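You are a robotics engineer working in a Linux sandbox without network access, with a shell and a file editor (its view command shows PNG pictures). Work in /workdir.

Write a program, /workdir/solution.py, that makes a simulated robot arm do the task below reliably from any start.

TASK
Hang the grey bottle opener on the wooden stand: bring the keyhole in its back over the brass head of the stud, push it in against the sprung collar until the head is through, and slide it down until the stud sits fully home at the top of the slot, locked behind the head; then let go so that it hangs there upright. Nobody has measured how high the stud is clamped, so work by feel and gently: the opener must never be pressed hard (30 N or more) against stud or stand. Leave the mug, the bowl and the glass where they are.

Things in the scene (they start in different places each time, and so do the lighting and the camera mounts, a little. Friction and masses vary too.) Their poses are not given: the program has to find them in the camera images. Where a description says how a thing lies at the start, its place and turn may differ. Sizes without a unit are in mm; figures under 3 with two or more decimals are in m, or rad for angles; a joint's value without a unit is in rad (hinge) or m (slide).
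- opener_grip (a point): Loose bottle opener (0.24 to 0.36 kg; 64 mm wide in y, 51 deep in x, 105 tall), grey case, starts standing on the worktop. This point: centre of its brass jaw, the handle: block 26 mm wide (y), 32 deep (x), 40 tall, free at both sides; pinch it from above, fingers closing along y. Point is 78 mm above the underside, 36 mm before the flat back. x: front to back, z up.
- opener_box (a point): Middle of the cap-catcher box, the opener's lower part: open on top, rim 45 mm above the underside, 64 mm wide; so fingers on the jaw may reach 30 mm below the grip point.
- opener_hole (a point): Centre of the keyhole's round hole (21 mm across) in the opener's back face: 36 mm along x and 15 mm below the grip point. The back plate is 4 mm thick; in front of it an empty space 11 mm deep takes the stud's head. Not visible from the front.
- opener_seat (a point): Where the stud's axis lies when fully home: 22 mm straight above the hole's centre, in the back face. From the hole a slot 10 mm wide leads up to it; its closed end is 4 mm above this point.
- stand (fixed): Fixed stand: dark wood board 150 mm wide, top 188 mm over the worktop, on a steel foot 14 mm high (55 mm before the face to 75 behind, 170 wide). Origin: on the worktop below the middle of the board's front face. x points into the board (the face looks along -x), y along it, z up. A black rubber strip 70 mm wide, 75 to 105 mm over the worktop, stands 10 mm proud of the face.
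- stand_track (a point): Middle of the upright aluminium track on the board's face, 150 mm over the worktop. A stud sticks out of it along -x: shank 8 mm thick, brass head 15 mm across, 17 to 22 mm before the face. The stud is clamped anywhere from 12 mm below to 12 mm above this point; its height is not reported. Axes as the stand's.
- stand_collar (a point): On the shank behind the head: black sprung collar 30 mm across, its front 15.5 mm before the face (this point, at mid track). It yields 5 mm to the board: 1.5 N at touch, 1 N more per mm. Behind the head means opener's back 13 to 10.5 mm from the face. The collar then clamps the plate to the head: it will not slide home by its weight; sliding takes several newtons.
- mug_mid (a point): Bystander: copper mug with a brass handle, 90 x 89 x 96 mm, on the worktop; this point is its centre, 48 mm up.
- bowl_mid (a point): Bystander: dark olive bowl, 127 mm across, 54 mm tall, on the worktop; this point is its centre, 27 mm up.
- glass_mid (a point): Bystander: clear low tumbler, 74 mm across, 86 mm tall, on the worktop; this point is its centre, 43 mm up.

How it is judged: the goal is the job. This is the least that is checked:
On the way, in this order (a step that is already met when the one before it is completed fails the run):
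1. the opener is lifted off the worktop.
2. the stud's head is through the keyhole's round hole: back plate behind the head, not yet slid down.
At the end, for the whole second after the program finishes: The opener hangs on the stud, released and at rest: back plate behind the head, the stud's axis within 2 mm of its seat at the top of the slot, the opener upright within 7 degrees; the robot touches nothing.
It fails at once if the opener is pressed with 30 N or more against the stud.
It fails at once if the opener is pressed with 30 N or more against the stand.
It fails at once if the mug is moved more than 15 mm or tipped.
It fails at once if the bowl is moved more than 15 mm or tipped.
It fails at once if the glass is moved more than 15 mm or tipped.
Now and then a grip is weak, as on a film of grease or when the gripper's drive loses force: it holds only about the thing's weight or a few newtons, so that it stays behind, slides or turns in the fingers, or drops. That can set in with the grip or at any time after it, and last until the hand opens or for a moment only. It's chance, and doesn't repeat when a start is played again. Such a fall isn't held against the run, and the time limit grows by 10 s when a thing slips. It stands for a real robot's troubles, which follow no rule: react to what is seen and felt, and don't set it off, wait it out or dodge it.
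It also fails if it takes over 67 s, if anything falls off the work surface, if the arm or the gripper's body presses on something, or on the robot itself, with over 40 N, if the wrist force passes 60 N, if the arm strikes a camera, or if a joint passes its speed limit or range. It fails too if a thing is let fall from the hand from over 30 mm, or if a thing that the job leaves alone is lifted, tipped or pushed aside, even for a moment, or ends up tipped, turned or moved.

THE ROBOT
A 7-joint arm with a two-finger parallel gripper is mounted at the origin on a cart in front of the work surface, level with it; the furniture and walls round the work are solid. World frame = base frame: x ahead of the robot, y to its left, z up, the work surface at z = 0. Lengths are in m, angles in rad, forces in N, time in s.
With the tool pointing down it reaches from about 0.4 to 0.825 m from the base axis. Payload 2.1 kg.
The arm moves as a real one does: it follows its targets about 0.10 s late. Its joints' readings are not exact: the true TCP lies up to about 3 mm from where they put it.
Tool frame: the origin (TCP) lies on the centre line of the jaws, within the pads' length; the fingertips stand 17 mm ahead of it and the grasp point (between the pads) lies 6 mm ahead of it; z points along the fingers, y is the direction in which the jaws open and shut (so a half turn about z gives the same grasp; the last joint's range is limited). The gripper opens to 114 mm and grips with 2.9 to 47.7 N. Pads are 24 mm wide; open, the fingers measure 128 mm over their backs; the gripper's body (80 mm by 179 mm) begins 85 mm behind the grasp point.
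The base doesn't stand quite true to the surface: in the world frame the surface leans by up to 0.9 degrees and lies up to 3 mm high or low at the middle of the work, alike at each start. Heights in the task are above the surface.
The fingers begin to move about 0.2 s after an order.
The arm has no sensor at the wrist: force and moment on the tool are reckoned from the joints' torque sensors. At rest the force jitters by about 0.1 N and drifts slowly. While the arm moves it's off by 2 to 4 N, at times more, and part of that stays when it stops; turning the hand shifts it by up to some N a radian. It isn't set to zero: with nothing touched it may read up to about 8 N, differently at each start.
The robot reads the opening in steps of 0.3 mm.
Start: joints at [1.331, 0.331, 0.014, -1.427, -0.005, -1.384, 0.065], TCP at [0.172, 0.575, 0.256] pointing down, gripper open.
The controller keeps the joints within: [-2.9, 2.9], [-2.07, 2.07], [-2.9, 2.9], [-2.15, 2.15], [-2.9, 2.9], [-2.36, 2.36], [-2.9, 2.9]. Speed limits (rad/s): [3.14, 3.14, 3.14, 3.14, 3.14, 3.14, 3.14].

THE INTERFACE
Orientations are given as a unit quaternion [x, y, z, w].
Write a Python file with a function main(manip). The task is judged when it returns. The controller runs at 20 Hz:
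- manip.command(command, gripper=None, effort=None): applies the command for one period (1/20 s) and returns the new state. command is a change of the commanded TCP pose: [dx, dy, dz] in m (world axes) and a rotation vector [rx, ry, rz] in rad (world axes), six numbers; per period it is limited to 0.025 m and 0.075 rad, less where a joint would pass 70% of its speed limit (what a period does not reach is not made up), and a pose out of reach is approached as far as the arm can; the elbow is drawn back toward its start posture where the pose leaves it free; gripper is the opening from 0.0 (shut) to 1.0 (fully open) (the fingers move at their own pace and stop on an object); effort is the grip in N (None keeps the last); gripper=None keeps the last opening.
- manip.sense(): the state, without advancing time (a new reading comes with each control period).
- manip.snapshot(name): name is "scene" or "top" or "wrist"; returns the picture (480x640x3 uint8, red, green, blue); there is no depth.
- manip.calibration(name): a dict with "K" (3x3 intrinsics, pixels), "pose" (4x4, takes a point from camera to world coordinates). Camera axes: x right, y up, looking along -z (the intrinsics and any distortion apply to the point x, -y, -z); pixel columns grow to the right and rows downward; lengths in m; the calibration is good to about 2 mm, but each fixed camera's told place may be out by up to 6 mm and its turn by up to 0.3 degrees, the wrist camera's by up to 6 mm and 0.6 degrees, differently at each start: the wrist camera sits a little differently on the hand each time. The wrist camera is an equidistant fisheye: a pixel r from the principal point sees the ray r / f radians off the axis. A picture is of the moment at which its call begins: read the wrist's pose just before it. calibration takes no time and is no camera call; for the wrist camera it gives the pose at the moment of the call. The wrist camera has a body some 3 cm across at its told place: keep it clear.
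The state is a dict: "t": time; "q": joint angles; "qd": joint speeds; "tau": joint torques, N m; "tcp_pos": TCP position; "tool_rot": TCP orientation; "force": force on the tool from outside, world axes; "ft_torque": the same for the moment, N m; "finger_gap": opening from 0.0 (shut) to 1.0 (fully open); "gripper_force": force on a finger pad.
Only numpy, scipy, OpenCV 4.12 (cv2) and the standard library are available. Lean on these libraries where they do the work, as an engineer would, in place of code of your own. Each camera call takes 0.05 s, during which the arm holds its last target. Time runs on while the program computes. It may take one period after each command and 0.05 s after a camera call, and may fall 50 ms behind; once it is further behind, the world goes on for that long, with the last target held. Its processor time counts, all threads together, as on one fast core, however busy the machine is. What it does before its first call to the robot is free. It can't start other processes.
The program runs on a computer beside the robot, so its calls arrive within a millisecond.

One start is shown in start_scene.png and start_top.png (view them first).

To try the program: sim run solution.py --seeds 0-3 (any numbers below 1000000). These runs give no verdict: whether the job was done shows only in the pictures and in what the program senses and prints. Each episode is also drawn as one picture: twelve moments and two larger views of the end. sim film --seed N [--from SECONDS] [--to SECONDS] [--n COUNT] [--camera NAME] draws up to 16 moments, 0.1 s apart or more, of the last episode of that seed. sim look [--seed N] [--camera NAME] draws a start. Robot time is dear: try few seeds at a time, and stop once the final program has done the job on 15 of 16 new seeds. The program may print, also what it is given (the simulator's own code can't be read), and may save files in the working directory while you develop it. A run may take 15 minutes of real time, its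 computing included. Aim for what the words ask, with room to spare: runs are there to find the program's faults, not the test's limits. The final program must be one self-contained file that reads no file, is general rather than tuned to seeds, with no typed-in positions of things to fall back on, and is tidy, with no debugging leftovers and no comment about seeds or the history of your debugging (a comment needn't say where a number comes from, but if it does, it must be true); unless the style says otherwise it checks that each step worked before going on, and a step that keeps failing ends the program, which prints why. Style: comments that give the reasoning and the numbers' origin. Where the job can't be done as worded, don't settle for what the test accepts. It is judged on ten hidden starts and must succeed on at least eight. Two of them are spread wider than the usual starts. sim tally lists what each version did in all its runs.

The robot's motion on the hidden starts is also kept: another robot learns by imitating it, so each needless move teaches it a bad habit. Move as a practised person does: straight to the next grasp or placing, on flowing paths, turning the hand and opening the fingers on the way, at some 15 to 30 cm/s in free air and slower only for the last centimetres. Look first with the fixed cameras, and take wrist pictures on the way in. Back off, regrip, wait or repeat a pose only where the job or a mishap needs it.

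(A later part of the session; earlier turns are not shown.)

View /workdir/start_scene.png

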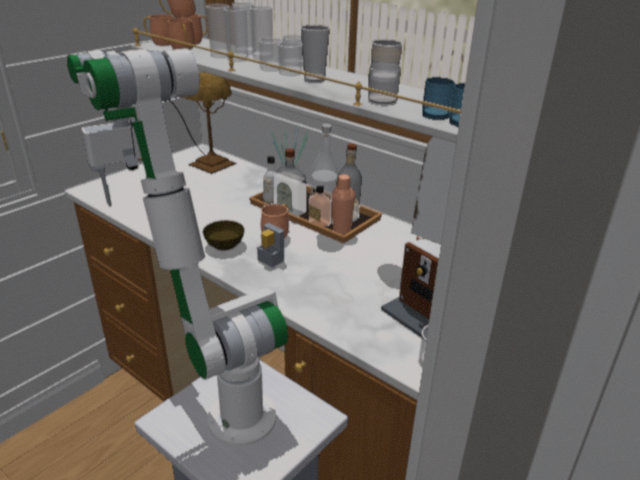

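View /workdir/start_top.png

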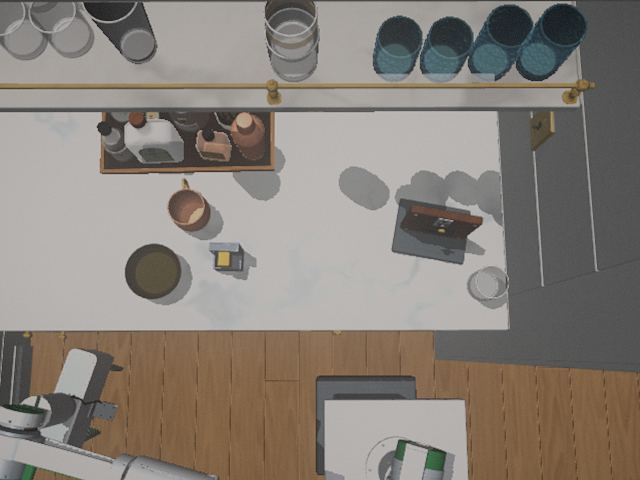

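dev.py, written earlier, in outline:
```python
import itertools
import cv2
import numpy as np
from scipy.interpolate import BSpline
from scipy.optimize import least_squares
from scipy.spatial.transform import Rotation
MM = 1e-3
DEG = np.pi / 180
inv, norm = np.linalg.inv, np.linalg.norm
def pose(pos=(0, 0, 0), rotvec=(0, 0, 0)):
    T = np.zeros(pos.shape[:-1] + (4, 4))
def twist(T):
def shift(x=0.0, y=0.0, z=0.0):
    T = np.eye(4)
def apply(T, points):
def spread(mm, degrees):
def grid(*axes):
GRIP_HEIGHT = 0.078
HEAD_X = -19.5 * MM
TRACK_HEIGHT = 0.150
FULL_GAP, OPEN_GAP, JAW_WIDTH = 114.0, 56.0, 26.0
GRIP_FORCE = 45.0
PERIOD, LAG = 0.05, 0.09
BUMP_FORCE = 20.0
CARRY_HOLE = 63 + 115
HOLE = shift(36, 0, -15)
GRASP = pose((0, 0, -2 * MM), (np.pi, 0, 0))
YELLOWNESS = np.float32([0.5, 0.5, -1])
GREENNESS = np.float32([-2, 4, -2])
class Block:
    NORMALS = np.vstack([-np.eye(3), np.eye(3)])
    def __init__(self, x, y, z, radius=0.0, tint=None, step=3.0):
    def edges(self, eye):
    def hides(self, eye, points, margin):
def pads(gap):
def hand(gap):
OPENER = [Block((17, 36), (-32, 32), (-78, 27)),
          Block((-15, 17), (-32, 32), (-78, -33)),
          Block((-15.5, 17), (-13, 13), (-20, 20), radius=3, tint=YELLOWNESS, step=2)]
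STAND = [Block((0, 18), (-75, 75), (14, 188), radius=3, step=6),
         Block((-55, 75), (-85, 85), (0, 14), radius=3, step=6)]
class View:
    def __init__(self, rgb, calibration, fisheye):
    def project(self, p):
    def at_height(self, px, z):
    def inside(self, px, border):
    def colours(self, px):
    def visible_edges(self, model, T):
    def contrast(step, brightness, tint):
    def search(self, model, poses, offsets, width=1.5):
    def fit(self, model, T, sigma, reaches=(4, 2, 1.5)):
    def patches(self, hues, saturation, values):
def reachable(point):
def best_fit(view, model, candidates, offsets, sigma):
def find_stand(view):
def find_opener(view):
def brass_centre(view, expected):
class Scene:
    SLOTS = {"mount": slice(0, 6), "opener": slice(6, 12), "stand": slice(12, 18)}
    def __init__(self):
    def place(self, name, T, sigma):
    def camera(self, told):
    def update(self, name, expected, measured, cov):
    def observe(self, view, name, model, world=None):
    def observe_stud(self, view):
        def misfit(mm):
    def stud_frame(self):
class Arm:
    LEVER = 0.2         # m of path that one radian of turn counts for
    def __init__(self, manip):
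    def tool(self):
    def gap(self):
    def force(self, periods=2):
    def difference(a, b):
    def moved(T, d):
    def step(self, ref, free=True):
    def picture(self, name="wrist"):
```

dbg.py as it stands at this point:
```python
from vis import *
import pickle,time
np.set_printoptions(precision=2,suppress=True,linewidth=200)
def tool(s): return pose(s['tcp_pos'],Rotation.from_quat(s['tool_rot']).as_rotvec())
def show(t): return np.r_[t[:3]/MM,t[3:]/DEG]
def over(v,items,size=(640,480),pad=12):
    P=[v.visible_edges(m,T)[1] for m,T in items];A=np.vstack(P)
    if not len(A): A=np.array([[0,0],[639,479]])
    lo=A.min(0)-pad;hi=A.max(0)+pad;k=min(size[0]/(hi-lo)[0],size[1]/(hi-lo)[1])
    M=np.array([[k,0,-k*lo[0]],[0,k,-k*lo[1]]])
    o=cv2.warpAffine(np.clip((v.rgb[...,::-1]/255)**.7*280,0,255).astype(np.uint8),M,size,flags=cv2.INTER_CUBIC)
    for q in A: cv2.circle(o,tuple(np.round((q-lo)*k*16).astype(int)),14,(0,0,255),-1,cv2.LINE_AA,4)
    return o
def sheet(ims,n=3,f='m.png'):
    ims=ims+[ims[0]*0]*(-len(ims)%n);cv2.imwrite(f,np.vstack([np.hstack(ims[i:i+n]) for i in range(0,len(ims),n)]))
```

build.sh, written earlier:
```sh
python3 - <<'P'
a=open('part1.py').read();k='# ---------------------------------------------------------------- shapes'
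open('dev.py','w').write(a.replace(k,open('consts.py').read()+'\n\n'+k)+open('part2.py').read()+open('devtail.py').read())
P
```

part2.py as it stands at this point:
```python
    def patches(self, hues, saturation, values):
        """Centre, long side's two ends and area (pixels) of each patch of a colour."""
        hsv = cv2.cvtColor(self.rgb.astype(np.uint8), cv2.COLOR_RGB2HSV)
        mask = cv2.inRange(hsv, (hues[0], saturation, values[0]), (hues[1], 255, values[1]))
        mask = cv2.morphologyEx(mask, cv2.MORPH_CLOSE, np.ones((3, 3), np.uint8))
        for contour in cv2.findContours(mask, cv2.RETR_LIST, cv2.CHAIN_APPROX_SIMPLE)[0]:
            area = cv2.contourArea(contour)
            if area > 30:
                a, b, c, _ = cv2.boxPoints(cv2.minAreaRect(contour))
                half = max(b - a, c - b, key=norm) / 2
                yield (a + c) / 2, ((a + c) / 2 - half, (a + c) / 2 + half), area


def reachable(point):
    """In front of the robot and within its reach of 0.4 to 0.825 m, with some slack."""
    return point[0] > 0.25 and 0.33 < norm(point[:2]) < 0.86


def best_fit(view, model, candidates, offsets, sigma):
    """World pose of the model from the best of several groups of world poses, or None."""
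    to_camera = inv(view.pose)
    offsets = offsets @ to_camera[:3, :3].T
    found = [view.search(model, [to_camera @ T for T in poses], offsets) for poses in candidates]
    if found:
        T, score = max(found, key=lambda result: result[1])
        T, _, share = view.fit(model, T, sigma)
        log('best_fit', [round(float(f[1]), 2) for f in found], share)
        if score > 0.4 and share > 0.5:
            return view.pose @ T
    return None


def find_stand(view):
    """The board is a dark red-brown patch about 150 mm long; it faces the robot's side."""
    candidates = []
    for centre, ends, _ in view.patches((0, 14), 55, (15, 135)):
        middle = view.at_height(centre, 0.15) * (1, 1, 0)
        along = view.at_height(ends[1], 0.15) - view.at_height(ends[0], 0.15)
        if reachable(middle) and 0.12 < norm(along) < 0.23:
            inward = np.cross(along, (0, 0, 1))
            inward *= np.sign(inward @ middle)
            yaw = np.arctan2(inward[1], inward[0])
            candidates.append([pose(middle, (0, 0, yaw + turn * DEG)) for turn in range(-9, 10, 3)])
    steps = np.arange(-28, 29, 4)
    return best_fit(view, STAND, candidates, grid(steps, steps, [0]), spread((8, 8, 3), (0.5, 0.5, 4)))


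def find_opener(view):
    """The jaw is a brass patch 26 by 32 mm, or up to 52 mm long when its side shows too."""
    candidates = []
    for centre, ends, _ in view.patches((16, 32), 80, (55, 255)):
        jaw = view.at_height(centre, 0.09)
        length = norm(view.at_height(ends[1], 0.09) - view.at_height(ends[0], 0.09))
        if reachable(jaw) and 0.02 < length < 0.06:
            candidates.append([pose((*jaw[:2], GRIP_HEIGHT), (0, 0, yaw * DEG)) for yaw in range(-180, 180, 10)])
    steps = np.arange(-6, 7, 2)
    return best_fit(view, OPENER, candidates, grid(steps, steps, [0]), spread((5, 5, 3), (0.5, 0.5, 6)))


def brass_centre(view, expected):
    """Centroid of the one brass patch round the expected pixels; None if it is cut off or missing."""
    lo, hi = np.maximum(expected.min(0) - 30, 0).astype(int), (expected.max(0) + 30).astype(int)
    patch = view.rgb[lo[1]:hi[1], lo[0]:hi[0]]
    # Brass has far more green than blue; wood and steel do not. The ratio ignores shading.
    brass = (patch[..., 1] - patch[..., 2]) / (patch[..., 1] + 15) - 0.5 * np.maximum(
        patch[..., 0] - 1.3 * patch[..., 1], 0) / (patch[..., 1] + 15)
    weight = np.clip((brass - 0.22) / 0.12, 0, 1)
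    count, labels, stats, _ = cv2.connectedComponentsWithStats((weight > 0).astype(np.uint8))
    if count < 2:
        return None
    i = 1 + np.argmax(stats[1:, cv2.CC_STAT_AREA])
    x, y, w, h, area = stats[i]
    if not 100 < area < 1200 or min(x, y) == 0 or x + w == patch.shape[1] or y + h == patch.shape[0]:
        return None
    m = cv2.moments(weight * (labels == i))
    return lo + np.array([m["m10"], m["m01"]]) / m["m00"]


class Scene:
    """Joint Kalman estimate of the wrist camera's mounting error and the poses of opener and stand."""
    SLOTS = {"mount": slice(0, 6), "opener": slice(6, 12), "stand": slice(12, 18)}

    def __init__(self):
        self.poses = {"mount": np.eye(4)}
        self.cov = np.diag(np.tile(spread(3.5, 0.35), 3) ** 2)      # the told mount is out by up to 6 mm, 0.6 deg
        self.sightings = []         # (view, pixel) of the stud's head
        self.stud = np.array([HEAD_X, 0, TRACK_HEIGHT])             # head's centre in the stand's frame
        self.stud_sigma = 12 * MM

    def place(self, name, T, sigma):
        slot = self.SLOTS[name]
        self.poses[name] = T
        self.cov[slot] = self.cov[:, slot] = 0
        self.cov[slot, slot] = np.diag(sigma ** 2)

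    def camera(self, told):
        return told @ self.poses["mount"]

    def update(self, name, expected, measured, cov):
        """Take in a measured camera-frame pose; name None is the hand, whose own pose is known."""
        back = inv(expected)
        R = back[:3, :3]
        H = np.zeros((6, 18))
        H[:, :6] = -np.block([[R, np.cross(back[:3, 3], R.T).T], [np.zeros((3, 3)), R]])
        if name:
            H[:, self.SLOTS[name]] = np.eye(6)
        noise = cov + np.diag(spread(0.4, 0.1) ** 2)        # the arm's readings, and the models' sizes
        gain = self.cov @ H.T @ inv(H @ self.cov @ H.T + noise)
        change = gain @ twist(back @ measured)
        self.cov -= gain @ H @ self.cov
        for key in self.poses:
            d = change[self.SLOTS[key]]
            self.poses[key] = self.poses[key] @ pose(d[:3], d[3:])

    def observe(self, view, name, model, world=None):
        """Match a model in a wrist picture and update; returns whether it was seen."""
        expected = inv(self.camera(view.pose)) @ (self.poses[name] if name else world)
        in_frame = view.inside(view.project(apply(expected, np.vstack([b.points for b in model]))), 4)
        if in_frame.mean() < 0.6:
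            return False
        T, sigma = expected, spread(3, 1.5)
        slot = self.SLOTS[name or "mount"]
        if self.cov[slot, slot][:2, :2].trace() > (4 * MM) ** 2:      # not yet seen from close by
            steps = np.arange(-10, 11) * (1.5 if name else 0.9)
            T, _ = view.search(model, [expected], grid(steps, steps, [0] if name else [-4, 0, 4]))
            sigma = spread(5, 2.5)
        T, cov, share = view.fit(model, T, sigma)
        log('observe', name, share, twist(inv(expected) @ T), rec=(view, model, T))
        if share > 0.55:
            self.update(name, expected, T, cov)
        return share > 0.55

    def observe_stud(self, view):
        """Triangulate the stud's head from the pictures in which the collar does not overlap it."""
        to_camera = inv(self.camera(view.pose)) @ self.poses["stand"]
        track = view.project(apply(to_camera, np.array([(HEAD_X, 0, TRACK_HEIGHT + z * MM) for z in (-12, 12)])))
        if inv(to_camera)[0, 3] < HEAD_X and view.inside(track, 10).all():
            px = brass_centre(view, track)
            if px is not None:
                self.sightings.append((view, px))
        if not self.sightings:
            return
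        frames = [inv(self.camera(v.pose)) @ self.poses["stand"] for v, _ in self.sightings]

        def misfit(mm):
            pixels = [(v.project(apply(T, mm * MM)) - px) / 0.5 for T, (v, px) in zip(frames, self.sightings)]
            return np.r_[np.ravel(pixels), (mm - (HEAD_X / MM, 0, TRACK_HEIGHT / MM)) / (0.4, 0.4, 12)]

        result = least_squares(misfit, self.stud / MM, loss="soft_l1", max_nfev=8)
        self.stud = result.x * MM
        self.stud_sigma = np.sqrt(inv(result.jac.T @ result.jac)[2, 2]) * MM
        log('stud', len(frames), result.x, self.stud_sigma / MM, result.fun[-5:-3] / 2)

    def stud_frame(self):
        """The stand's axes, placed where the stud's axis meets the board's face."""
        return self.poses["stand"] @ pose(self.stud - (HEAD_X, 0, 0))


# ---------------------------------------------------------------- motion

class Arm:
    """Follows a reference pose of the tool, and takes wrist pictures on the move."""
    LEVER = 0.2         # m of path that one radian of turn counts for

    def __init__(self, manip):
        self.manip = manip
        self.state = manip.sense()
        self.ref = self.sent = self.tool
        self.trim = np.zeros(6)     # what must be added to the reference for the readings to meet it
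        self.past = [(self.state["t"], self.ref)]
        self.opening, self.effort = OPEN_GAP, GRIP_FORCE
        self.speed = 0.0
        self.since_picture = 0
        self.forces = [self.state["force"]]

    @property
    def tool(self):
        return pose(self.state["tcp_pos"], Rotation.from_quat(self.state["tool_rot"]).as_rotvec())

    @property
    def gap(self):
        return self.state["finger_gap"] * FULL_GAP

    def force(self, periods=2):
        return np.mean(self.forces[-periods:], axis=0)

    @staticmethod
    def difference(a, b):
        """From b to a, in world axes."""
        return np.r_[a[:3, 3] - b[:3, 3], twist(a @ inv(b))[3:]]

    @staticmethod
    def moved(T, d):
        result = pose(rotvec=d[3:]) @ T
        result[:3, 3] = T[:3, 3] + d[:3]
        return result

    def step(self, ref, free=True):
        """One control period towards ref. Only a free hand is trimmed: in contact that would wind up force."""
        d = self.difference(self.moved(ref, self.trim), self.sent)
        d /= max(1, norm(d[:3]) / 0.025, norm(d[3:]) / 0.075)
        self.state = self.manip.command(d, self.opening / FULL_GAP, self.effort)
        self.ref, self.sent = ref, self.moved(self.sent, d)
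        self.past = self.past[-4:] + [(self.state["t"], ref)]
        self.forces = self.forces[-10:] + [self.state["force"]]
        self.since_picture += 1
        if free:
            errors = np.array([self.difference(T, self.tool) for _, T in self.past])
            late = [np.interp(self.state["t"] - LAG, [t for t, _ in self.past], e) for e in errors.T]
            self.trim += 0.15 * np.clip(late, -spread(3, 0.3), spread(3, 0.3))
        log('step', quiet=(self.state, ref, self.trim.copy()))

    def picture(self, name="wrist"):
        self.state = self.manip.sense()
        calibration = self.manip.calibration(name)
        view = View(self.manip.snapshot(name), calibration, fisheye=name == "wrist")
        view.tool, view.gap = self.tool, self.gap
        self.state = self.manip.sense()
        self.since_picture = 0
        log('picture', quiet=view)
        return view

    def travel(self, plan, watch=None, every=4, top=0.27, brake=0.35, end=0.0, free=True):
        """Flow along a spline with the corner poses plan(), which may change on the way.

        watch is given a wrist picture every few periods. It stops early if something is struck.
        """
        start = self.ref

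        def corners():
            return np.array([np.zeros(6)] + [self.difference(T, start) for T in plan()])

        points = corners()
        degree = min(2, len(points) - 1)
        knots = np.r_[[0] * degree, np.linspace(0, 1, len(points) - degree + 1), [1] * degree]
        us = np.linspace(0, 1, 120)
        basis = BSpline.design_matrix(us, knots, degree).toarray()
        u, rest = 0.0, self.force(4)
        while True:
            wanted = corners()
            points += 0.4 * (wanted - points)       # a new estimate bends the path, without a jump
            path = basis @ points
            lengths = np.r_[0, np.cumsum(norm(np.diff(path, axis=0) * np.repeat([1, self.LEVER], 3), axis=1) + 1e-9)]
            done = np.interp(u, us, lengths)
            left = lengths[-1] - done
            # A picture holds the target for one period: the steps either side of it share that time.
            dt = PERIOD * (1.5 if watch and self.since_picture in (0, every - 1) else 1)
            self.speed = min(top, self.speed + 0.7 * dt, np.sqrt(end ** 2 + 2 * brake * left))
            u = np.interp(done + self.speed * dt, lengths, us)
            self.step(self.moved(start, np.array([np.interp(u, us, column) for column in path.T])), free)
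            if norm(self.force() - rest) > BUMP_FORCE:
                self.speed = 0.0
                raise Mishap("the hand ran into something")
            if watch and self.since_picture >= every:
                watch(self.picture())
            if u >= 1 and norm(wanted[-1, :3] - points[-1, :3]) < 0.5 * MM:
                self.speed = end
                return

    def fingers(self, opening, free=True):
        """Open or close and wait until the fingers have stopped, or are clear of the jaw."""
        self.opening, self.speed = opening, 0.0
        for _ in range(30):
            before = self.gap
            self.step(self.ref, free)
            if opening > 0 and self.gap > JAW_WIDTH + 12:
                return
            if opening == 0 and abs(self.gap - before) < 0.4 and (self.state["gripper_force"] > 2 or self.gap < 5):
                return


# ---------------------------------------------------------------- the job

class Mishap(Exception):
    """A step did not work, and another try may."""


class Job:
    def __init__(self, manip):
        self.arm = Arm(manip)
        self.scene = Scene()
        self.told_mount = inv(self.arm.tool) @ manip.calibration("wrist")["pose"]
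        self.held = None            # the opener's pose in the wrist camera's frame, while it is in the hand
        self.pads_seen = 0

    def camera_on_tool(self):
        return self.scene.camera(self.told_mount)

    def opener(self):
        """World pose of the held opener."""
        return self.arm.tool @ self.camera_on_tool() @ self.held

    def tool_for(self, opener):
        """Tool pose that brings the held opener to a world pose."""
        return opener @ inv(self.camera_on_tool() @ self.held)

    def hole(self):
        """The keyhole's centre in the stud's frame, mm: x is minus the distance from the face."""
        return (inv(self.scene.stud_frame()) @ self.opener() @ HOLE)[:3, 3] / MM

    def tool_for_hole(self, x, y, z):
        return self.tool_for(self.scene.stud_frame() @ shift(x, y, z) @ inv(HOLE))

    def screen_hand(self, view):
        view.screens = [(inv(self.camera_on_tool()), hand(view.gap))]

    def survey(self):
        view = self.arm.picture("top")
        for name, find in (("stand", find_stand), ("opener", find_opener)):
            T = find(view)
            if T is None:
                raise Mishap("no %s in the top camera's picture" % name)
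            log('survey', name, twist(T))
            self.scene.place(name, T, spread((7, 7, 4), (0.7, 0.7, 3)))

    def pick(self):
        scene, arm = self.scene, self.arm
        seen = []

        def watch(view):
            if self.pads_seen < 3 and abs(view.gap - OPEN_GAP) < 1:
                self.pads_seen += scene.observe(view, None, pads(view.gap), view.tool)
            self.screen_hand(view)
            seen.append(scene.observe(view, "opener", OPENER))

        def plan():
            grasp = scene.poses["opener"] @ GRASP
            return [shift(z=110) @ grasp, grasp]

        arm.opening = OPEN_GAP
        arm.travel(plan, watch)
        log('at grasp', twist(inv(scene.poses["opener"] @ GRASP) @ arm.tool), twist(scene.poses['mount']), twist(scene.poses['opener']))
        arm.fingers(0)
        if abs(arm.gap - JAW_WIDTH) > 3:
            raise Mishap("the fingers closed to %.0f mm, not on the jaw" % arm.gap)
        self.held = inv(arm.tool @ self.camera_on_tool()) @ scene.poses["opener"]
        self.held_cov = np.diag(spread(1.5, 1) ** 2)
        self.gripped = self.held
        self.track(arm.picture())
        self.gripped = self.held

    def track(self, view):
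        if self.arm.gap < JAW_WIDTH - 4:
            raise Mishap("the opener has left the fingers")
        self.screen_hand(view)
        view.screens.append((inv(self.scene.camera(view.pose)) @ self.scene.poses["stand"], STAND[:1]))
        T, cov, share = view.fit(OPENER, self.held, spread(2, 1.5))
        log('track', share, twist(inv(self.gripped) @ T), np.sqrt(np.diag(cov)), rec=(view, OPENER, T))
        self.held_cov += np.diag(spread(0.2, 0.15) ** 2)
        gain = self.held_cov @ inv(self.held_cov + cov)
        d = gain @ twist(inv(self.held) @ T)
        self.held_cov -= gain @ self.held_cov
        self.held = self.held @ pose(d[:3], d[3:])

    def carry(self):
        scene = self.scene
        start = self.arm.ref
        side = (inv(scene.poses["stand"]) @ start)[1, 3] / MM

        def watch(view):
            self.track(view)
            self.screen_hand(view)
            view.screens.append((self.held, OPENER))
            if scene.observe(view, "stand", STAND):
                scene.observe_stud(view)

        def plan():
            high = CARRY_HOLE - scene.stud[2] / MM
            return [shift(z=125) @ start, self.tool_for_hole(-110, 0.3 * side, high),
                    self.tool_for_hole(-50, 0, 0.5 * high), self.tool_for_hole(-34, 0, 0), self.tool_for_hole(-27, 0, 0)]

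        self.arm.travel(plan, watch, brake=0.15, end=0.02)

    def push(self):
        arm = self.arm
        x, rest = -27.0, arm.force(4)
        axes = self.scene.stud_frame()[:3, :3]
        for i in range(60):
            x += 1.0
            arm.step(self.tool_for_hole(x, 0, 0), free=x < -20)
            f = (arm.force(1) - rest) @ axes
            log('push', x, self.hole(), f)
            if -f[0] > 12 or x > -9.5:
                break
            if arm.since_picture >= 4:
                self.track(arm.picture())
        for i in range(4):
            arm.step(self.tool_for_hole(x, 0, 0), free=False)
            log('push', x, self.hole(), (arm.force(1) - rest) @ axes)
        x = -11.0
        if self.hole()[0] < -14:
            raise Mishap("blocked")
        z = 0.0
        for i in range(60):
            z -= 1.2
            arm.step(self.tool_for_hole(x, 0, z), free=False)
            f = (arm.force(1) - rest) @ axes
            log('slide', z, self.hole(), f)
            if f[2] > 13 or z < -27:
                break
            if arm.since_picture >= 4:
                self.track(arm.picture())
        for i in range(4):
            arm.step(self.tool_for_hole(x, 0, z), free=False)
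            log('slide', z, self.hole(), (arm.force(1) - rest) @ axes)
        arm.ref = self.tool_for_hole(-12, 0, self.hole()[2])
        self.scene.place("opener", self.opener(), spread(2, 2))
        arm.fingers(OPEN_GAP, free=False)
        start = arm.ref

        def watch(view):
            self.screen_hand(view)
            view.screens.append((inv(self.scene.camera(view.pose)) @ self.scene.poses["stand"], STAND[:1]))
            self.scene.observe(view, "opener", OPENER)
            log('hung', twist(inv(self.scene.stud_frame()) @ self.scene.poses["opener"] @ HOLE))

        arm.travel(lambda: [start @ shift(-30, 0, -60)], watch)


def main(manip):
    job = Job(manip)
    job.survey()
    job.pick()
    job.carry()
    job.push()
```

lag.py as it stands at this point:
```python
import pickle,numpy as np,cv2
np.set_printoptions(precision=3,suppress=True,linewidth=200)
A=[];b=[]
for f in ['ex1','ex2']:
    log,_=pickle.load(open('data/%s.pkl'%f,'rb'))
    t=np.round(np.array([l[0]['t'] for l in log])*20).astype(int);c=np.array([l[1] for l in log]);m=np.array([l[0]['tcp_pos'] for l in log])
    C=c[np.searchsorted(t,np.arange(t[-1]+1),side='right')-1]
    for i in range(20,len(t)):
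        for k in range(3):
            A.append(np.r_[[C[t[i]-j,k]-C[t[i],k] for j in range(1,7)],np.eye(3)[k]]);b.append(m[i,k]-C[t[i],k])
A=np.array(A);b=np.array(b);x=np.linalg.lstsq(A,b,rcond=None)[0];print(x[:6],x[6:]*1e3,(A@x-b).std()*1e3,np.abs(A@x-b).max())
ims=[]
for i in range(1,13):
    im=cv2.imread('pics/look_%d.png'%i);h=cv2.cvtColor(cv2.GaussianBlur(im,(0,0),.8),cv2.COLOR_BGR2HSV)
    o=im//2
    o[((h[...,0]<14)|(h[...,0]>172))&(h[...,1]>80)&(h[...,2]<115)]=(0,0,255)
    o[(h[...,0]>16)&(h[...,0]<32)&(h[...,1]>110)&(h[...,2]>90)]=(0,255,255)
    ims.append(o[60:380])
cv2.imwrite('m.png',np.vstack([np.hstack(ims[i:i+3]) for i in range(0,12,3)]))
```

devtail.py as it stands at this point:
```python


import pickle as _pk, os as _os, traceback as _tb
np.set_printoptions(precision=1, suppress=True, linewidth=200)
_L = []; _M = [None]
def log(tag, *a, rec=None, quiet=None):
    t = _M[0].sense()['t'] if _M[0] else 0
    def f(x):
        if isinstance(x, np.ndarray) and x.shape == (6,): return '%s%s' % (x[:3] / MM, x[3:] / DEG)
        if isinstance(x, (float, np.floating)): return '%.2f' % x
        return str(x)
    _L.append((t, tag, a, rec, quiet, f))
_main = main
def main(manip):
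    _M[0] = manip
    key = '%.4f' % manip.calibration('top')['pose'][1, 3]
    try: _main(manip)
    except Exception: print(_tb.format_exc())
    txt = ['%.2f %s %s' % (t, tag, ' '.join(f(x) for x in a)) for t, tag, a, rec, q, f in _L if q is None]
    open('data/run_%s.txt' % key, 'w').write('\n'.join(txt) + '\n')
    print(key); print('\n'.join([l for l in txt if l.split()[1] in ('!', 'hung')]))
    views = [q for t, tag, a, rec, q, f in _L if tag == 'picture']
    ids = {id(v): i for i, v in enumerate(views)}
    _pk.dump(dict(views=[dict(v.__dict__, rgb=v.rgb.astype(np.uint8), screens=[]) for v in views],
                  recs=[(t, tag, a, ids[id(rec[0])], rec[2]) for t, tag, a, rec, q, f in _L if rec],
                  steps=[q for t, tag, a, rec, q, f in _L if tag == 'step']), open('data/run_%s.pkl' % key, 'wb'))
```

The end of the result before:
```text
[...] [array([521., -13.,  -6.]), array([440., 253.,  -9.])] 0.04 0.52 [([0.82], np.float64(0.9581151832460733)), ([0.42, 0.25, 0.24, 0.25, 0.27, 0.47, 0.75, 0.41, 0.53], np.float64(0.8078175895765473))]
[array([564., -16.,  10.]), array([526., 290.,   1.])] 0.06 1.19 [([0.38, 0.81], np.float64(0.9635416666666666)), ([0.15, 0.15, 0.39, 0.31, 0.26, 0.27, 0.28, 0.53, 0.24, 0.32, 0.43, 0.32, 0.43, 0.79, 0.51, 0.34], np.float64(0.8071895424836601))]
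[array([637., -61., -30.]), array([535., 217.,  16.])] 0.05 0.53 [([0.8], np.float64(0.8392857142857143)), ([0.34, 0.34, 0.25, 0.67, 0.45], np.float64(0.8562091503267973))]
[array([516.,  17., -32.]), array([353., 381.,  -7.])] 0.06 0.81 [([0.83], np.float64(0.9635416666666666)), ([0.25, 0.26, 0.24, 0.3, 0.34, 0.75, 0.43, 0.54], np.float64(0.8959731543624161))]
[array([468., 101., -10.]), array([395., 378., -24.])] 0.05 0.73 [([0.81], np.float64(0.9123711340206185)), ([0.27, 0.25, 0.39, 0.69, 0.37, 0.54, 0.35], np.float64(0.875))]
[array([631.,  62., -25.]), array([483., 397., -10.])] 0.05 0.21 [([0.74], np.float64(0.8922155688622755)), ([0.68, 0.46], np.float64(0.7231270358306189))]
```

```bash
cd /workdir; python3 - <<'E'
s=open('part2.py').read()
s=s.replace('''    for centre, ends, _ in view.patches((16, 32), 80, (55, 255)):''','''    for centre, ends, area in view.patches((16, 32), 80, (55, 255)):''')
s=s.replace("if reachable(jaw) and 0.02 < length < 0.06:","if reachable(jaw) and 0.022 < length < 0.06 and area > 0.42 * norm(ends[1] - ends[0]) ** 2:")
s=s.replace("(16, 32), 80, (55, 255)","(17, 32), 90, (75, 255)")
open('part2.py','w').write(s)
E
cat > t2.py <<'E'
import dev,pickle,time,cv2,numpy as np
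d=pickle.load(open('data/g1_866.pkl','rb'))
for i in range(1,13):
    v=dev.View(cv2.imread('pics/look_%d.png'%i)[...,::-1].copy(),d['top_cal'],False)
    t=time.time();a=dev.find_stand(v);t1=time.time();b=dev.find_opener(v)
    print([None if T is None else np.round(dev.twist(T)[[0,1,5]]*(1e3,1e3,57.3)) for T in(a,b)],'%.2f %.2f'%(t1-t,time.time()-t1),[l[2] for l in dev._L[-1:]])
E
sh build.sh; python3 t2.py; sim run dev.py --seeds 0; cat data/run_*.txt
```

```text
[array([565., -75.,  -6.]), array([487., 142.,   4.])] 0.03 0.07 [([0.75], np.float64(0.8888888888888888))]
[array([605., -69.,   5.]), array([532., 155.,  -4.])] 0.04 0.12 [([0.73, 0.33], np.float64(0.91796875))]
[array([626.,  15., -24.]), array([401., 211.,  20.])] 0.03 0.07 [([0.72], np.float64(0.9049180327868852))]
[array([543., -36.,  -8.]), array([445., 309.,   9.])] 0.06 0.07 [([0.77], np.float64(0.869281045751634))]
[array([566.,  79.,   3.]), array([471., 305., -22.])] 0.04 0.07 [([0.66], np.float64(0.7100977198697068))]
[array([517., -30., -12.]), array([569., 397.,  -8.])] 0.06 0.07 [([0.76], np.float64(0.8371335504885994))]
[array([521., -13.,  -6.]), array([440., 253.,  -9.])] 0.03 0.11 [([0.74, 0.34], np.float64(0.8078175895765473))]
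[array([564., -16.,  10.]), array([526., 290.,   1.])] 0.05 0.07 [([0.79], np.float64(0.8104575163398693))]
[array([637., -61., -30.]), array([535., 217.,  17.])] 0.07 0.24 [([0.66, 0.32], np.float64(0.8627450980392157))]
[array([516.,  17., -32.]), array([353., 381.,  -7.])] 0.07 0.23 [([0.75, 0.35], np.float64(0.8825503355704698))]
[array([468., 101., -10.]), array([395., 378., -24.])] 0.04 0.12 [([0.7, 0.42], np.float64(0.8714285714285714))]
[array([631.,  62., -25.]), array([483., 397., -10.])] 0.03 0.09 [([0.68], np.float64(0.7166123778501629))]
seed 0: ran (11.41 s, 0.21 s of it while the program computed)
  peaks (forces smoothed over 0.04 s; joint_speed as a share of its limit): {'wrist_N': 20.12, 'joint_speed': 0.24}
  printed:
    0.2025
    9.49 hung [-13.5  -0.4 -23.2][-0.5 -0.1 -0. ]
    9.74 hung [-13.2  -0.3 -23. ][-0.3 -0.5  0.2]
    9.99 hung [-12.9  -0.4 -23.1][-0.2 -0.8  0.1]
seed 0 drawn, picture: /workdir/pics/film_5_0.png
1 run
0.05 best_fit [0.83] 0.92
0.05 survey stand [ 544.8 -131.5    0.2][  0.4   0.5 -13. ]
0.14 best_fit [0.73, 0.33] 0.91
0.14 survey opener [534.9 266.5  76.5][-0.4 -0.3 14. ]
0.89 observe opener 0.86 [-2.1 -1.1 -2.4][-0.1  0.5  1.9]
1.14 observe None 0.98 [-2.7  1.2 -4.1][ 0.3 -0.  -1.4]
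1.19 observe opener 0.84 [ 0.3 -0.6  0.4][1.  0.3 0.4]
1.44 observe None 0.95 [-0.3 -0.1 -0.1][-0.  -0.1 -0.7]
1.44 observe opener 0.83 [-0.   0.2 -1.2][ 0.1 -0.5 -0.7]
1.69 observe None 0.91 [-0.2 -0.1 -0.1][ 0.2 -0.1 -0.5]
1.69 observe opener 0.83 [-0.2  1.3  0.4][ 0.2 -0.3 -0.4]
1.94 observe opener 0.89 [-0.5  0.7 -0.4][ 0.5 -0.1 -0.8]
2.19 observe opener 0.90 [-0.3  2.9  3.5][-0.7 -0.1 -0.4]
2.44 observe opener 0.92 [-0.5  1.6  1.3][-0.2 -0.   0.1]
2.69 observe opener 0.85 [-0.4  1.1  1.3][-0.2  0.   0. ]
2.74 at grasp [ 2.   0.6 -0.6][0.1 0.  0.2] [-1.1  3.3 -2.2][ 0.3 -0.2 -0.7] [530.5 267.8  76.6][-0.2 -0.9 14.7]
3.34 track 0.90 [-0.9 -0.6  0.9][-0.   0.1 -0.3] [0.1 0.1 0.5][0.1 0.1 0.2]
3.59 track 0.85 [ 0.  -0.  -0.4][-0.  -0.2 -0. ] [0.1 0.1 0.4][0.2 0.1 0.2]
3.84 track 0.91 [ 0.   0.  -0.1][-0. -0. -0.] [0.1 0.1 0.5][0.1 0.1 0.2]
4.09 track 0.91 [ 0.1 -0.   0.1][ 0. -0. -0.] [0.1 0.1 0.4][0.1 0.1 0.2]
4.34 track 0.89 [0. 0. 0.][-0.  -0.  -0.1] [0.1 0.1 0.4][0.1 0.1 0.2]
4.59 track 0.90 [ 0.   0.  -0.2][ 0.  -0.1  0. ] [0.1 0.1 0.4][0.1 0.1 0.2]
4.59 observe stand 0.95 [-2.2  1.2  0.5][-0.1 -1.6  0.2]
4.84 track 0.90 [ 0.  -0.  -0.2][ 0. -0.  0.] [0.1 0.1 0.4][0.1 0.1 0.2]
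4.84 observe stand 0.97 [0.5 0.2 0.1][-0.5 -0.2 -0. ]
4.84 stud 1 [-19.1   0.2 154.8] 1.24 [0.7 0.3]
5.09 track 0.88 [ 0.  -0.  -0.3][ 0.  -0.1  0. ] [0.1 0.1 0.4][0.1 0.1 0.2]
5.09 observe stand 0.97 [0.5 0.6 0.1][-0.1 -0.1  0.1]
5.09 stud 2 [-19.1   0.2 153.9] 0.91 [0.7 0.3]
5.34 track 0.86 [ 0.   0.  -0.4][ 0. -0. -0.] [0.1 0.1 0.4][0.1 0.1 0.2]
5.34 observe stand 0.90 [0.4 0.6 0.3][-0.1 -0.   0.1]
5.34 stud 3 [-19.2   0.4 154.2] 1.11 [0.3 0.1]
5.59 track 0.87 [ 0.   0.  -0.3][ 0. -0.  0.] [0.1 0.1 0.4][0.1 0.1 0.3]
5.59 observe stand 0.88 [0.3 0.4 0.2][ 0.2 -0.   0. ]
5.59 stud 4 [-19.4   0.9 155. ] 0.84 [ 0.2 -0.4]
5.84 track 0.85 [ 0.   0.  -0.4][ 0. -0.  0.] [0.1 0.1 0.4][0.1 0.1 0.3]
5.84 observe stand 0.94 [0.1 0.4 0.6][-0.2 -0.  -0.1]
5.84 stud 4 [-19.4   0.8 154.8] 0.82 [ 0.2 -0.4]
6.09 track 0.83 [ 0.   0.  -0.5][-0.  -0.2 -0. ] [0.1 0.1 0.4][0.2 0.1 0.3]
6.09 observe stand 0.98 [-0.1  0.3  0.8][-0.1 -0.  -0.1]
6.09 stud 4 [-19.4   0.7 154.8] 0.81 [ 0.2 -0.4]
6.14 push -26.00 [-26.7   0.4  -0.4] [-0.7  0.9 -0.6]
6.19 push -25.00 [-25.4   0.5  -0.2] [-0.   0.5 -0.3]
6.24 push -24.00 [-24.4   0.4  -0.1] [-0.3  0.1 -1.2]
6.29 push -23.00 [-23.7   0.2   0. ] [-0.2  0.8 -0.9]
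6.34 track 0.75 [ 0.   0.  -0.5][ 0.  -0.2  0. ] [0.1 0.1 0.4][0.2 0.2 0.3]
6.39 push -22.00 [-22.7  -0.    0. ] [ 0.2  0.9 -0.5]
6.44 push -21.00 [-22.2  -0.1   0. ] [-0.5  1.2 -0.3]
6.49 push -20.00 [-21.3  -0.2   0. ] [-0.8  0.9  0.4]
6.54 push -19.00 [-20.3  -0.2   0.1] [-0.9  0.5  0.1]
6.59 track 0.83 [ 0.   0.  -0.5][-0.  -0.2  0. ] [0.1 0.1 0.4][0.2 0.1 0.3]
6.64 push -18.00 [-18.5  -0.2   0.1] [-1.3  1.   0.3]
6.69 push -17.00 [-18.1  -0.2   0.1] [-1.2  1.8 -0. ]
6.74 push -16.00 [-17.4  -0.2  -0. ] [-2.1  1.5 -0.1]
6.79 push -15.00 [-16.3  -0.3   0. ] [-2.6  0.9 -0.2]
6.84 track 0.74 [ 0.   0.  -0.4][ 0.1 -0.1  0.1] [0.2 0.1 0.4][0.2 0.3 0.3]
6.89 push -14.00 [-15.8  -0.2  -0.3] [-4.1  1.6  0. ]
6.94 push -13.00 [-15.4  -0.3  -0.5] [-4.4  1.4  0.4]
6.99 push -12.00 [-14.7  -0.3  -0.5] [-5.2  1.2  0.1]
7.04 push -11.00 [-14.   -0.3  -0.6] [-5.6  0.4  0.1]
7.09 track 0.80 [ 0.   0.  -0.5][ 0.1 -0.3  0.1] [0.2 0.2 0.4][0.2 0.3 0.3]
7.14 push -10.00 [-12.8  -0.3  -0.8] [-7.2  1.6  1.4]
7.19 push -9.00 [-12.3  -0.3  -0.8] [-7.   2.   1.1]
7.24 push -9.00 [-11.7  -0.3  -0.9] [-6.5  2.3  0.5]
7.29 push -9.00 [-11.4  -0.4  -1. ] [-6.9  1.7  0.6]
7.34 push -9.00 [-11.4  -0.4  -1.2] [-6.9  1.1  0.6]
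7.39 push -9.00 [-11.2  -0.4  -1.4] [-6.9  1.2  1.1]
7.44 slide -1.20 [-11.   -0.4  -1.6] [-6.7  0.6  0.5]
7.49 track 0.79 [-0.2 -0.   0.1][0.2 0.4 0.2] [0.2 0.2 0.5][0.3 0.5 0.3]
7.54 slide -2.40 [-11.2  -0.4  -1.7] [-6.1  1.6  1.2]
7.59 slide -3.60 [-11.   -0.4  -2.3] [-5.7  1.7  1.2]
7.64 slide -4.80 [-11.1  -0.4  -3.3] [-5.3  2.   1.2]
7.69 slide -6.00 [-11.1  -0.4  -4.3] [-5.2  2.   1.9]
7.74 track 0.75 [-0.3 -0.   0.2][0.3 0.5 0.3] [0.2 0.2 0.4][0.4 0.5 0.4]
7.79 slide -7.20 [-11.2  -0.4  -5.7] [-5.3  2.7  1.6]
7.84 slide -8.40 [-11.1  -0.4  -6.5] [-5.3  1.6  2.8]
7.89 slide -9.60 [-11.1  -0.4  -7.6] [-5.   1.5  2.8]
7.94 slide -10.80 [-11.1  -0.4  -8.6] [-5.2  0.9  2.1]
7.99 track 0.76 [-0.3  0.   0.4][0.3 0.8 0.2] [0.2 0.2 0.4][0.5 0.5 0.4]
8.04 slide -12.00 [-11.2  -0.4 -10. ] [-5.4  1.5  3.4]
8.09 slide -13.20 [-11.1  -0.4 -10.9] [-5.6  1.9  3.5]
8.14 slide -14.40 [-11.1  -0.4 -12. ] [-5.9  1.4  3.4]
8.19 slide -15.60 [-11.1  -0.4 -13. ] [-5.5  0.6  3.2]
8.24 track 0.68 [-0.5  0.   0.4][0.2 1.1 0.2] [0.2 0.2 0.4][0.4 0.5 0.4]
8.29 slide -16.80 [-11.3  -0.4 -14.4] [-6.9 -0.2  4.5]
8.34 slide -18.00 [-11.2  -0.4 -15.3] [-6.9 -0.7  5.2]
8.39 slide -19.20 [-11.2  -0.4 -16.5] [-7.2 -0.3  3.8]
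8.44 slide -20.40 [-11.2  -0.4 -17.4] [-7.2 -0.2  3.9]
8.49 track 0.73 [-0.5  0.   0.4][0.3 1.  0.3] [0.3 0.3 0.4][0.5 0.5 0.4]
8.54 slide -21.60 [-11.3  -0.3 -18.9] [-6.1  1.   3.6]
8.59 slide -22.80 [-11.3  -0.4 -19.7] [-6.5  0.4  3. ]
8.64 slide -24.00 [-11.3  -0.3 -20.8] [-6.8 -0.   3.4]
8.69 slide -25.20 [-11.3  -0.4 -21.7] [-7.   0.   3.4]
8.74 track 0.74 [-0.6 -0.1  0.5][0.1 1.3 0.2] [0.3 0.2 0.4][0.5 0.5 0.3]
8.79 slide -26.40 [-11.5  -0.4 -23.2] [-7.1  0.8  6.6]
8.84 slide -27.60 [-11.5  -0.4 -23.4] [-9.2  1.5 13.5]
8.89 slide -27.60 [-11.5  -0.4 -23.6] [-11.1   1.4  18.6]
8.94 slide -27.60 [-11.5  -0.4 -23.6] [-11.6   1.3  19.3]
8.99 slide -27.60 [-11.5  -0.4 -23.6] [-12.    1.5  20.1]
9.04 slide -27.60 [-11.5  -0.4 -23.6] [-12.2   1.3  20. ]
9.49 observe opener 0.87 [-2.2  0.4  0.1][-0.4 -0.4 -0.4]
9.49 hung [-13.5  -0.4 -23.2][-0.5 -0.1 -0. ]
9.74 observe opener 0.78 [ 0.4 -0.2 -0.3][ 0.3 -0.7  0.4]
9.74 hung [-13.2  -0.3 -23. ][-0.3 -0.5  0.2]
9.99 observe opener 0.91 [ 0.4 -0.2 -0.8][ 0.3 -0.4 -0.3]
9.99 hung [-12.9  -0.4 -23.1][-0.2 -0.8  0.1]
```

View /workdir/pics/film_5_0.png

```bash
cd /workdir; cat > rv.py <<'E'
import sys,pickle,numpy as np,cv2
import dev
from dbg import over,sheet
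def load(key):
    d=pickle.load(open('data/run_%s.pkl'%key,'rb'));V=[]
    for x in d['views']:
        v=dev.View.__new__(dev.View);v.__dict__.update(x);v.rgb=v.rgb.astype(np.float32);V.append(v)
    d['views']=V;return d
if __name__=='__main__':
    d=load(sys.argv[1]);t0,t1=float(sys.argv[2]),float(sys.argv[3]);n=int(sys.argv[4]) if len(sys.argv)>4 else 12
    ids=sorted({r[3] for r in d['recs'] if t0<=r[0]<=t1});ids=[ids[i] for i in sorted(set(np.linspace(0,len(ids)-1,n).round().astype(int)))]
    ims=[]
    for i in ids:
        v=d['views'][i];rs=[r for r in d['recs'] if r[3]==i]
        o=over(v,[(dev.OPENER if r[1]=='track' or r[2][0]=='opener' else dev.STAND if r[2][0]=='stand' else dev.pads(v.gap),r[4]) for r in rs],pad=25)
        cv2.putText(o,'%.2f'%rs[0][0],(5,25),0,.8,(255,0,0),2);ims.append(o)
    sheet(ims)
E
python3 rv.py 0.2025 4.5 10
```

View /workdir/m.png

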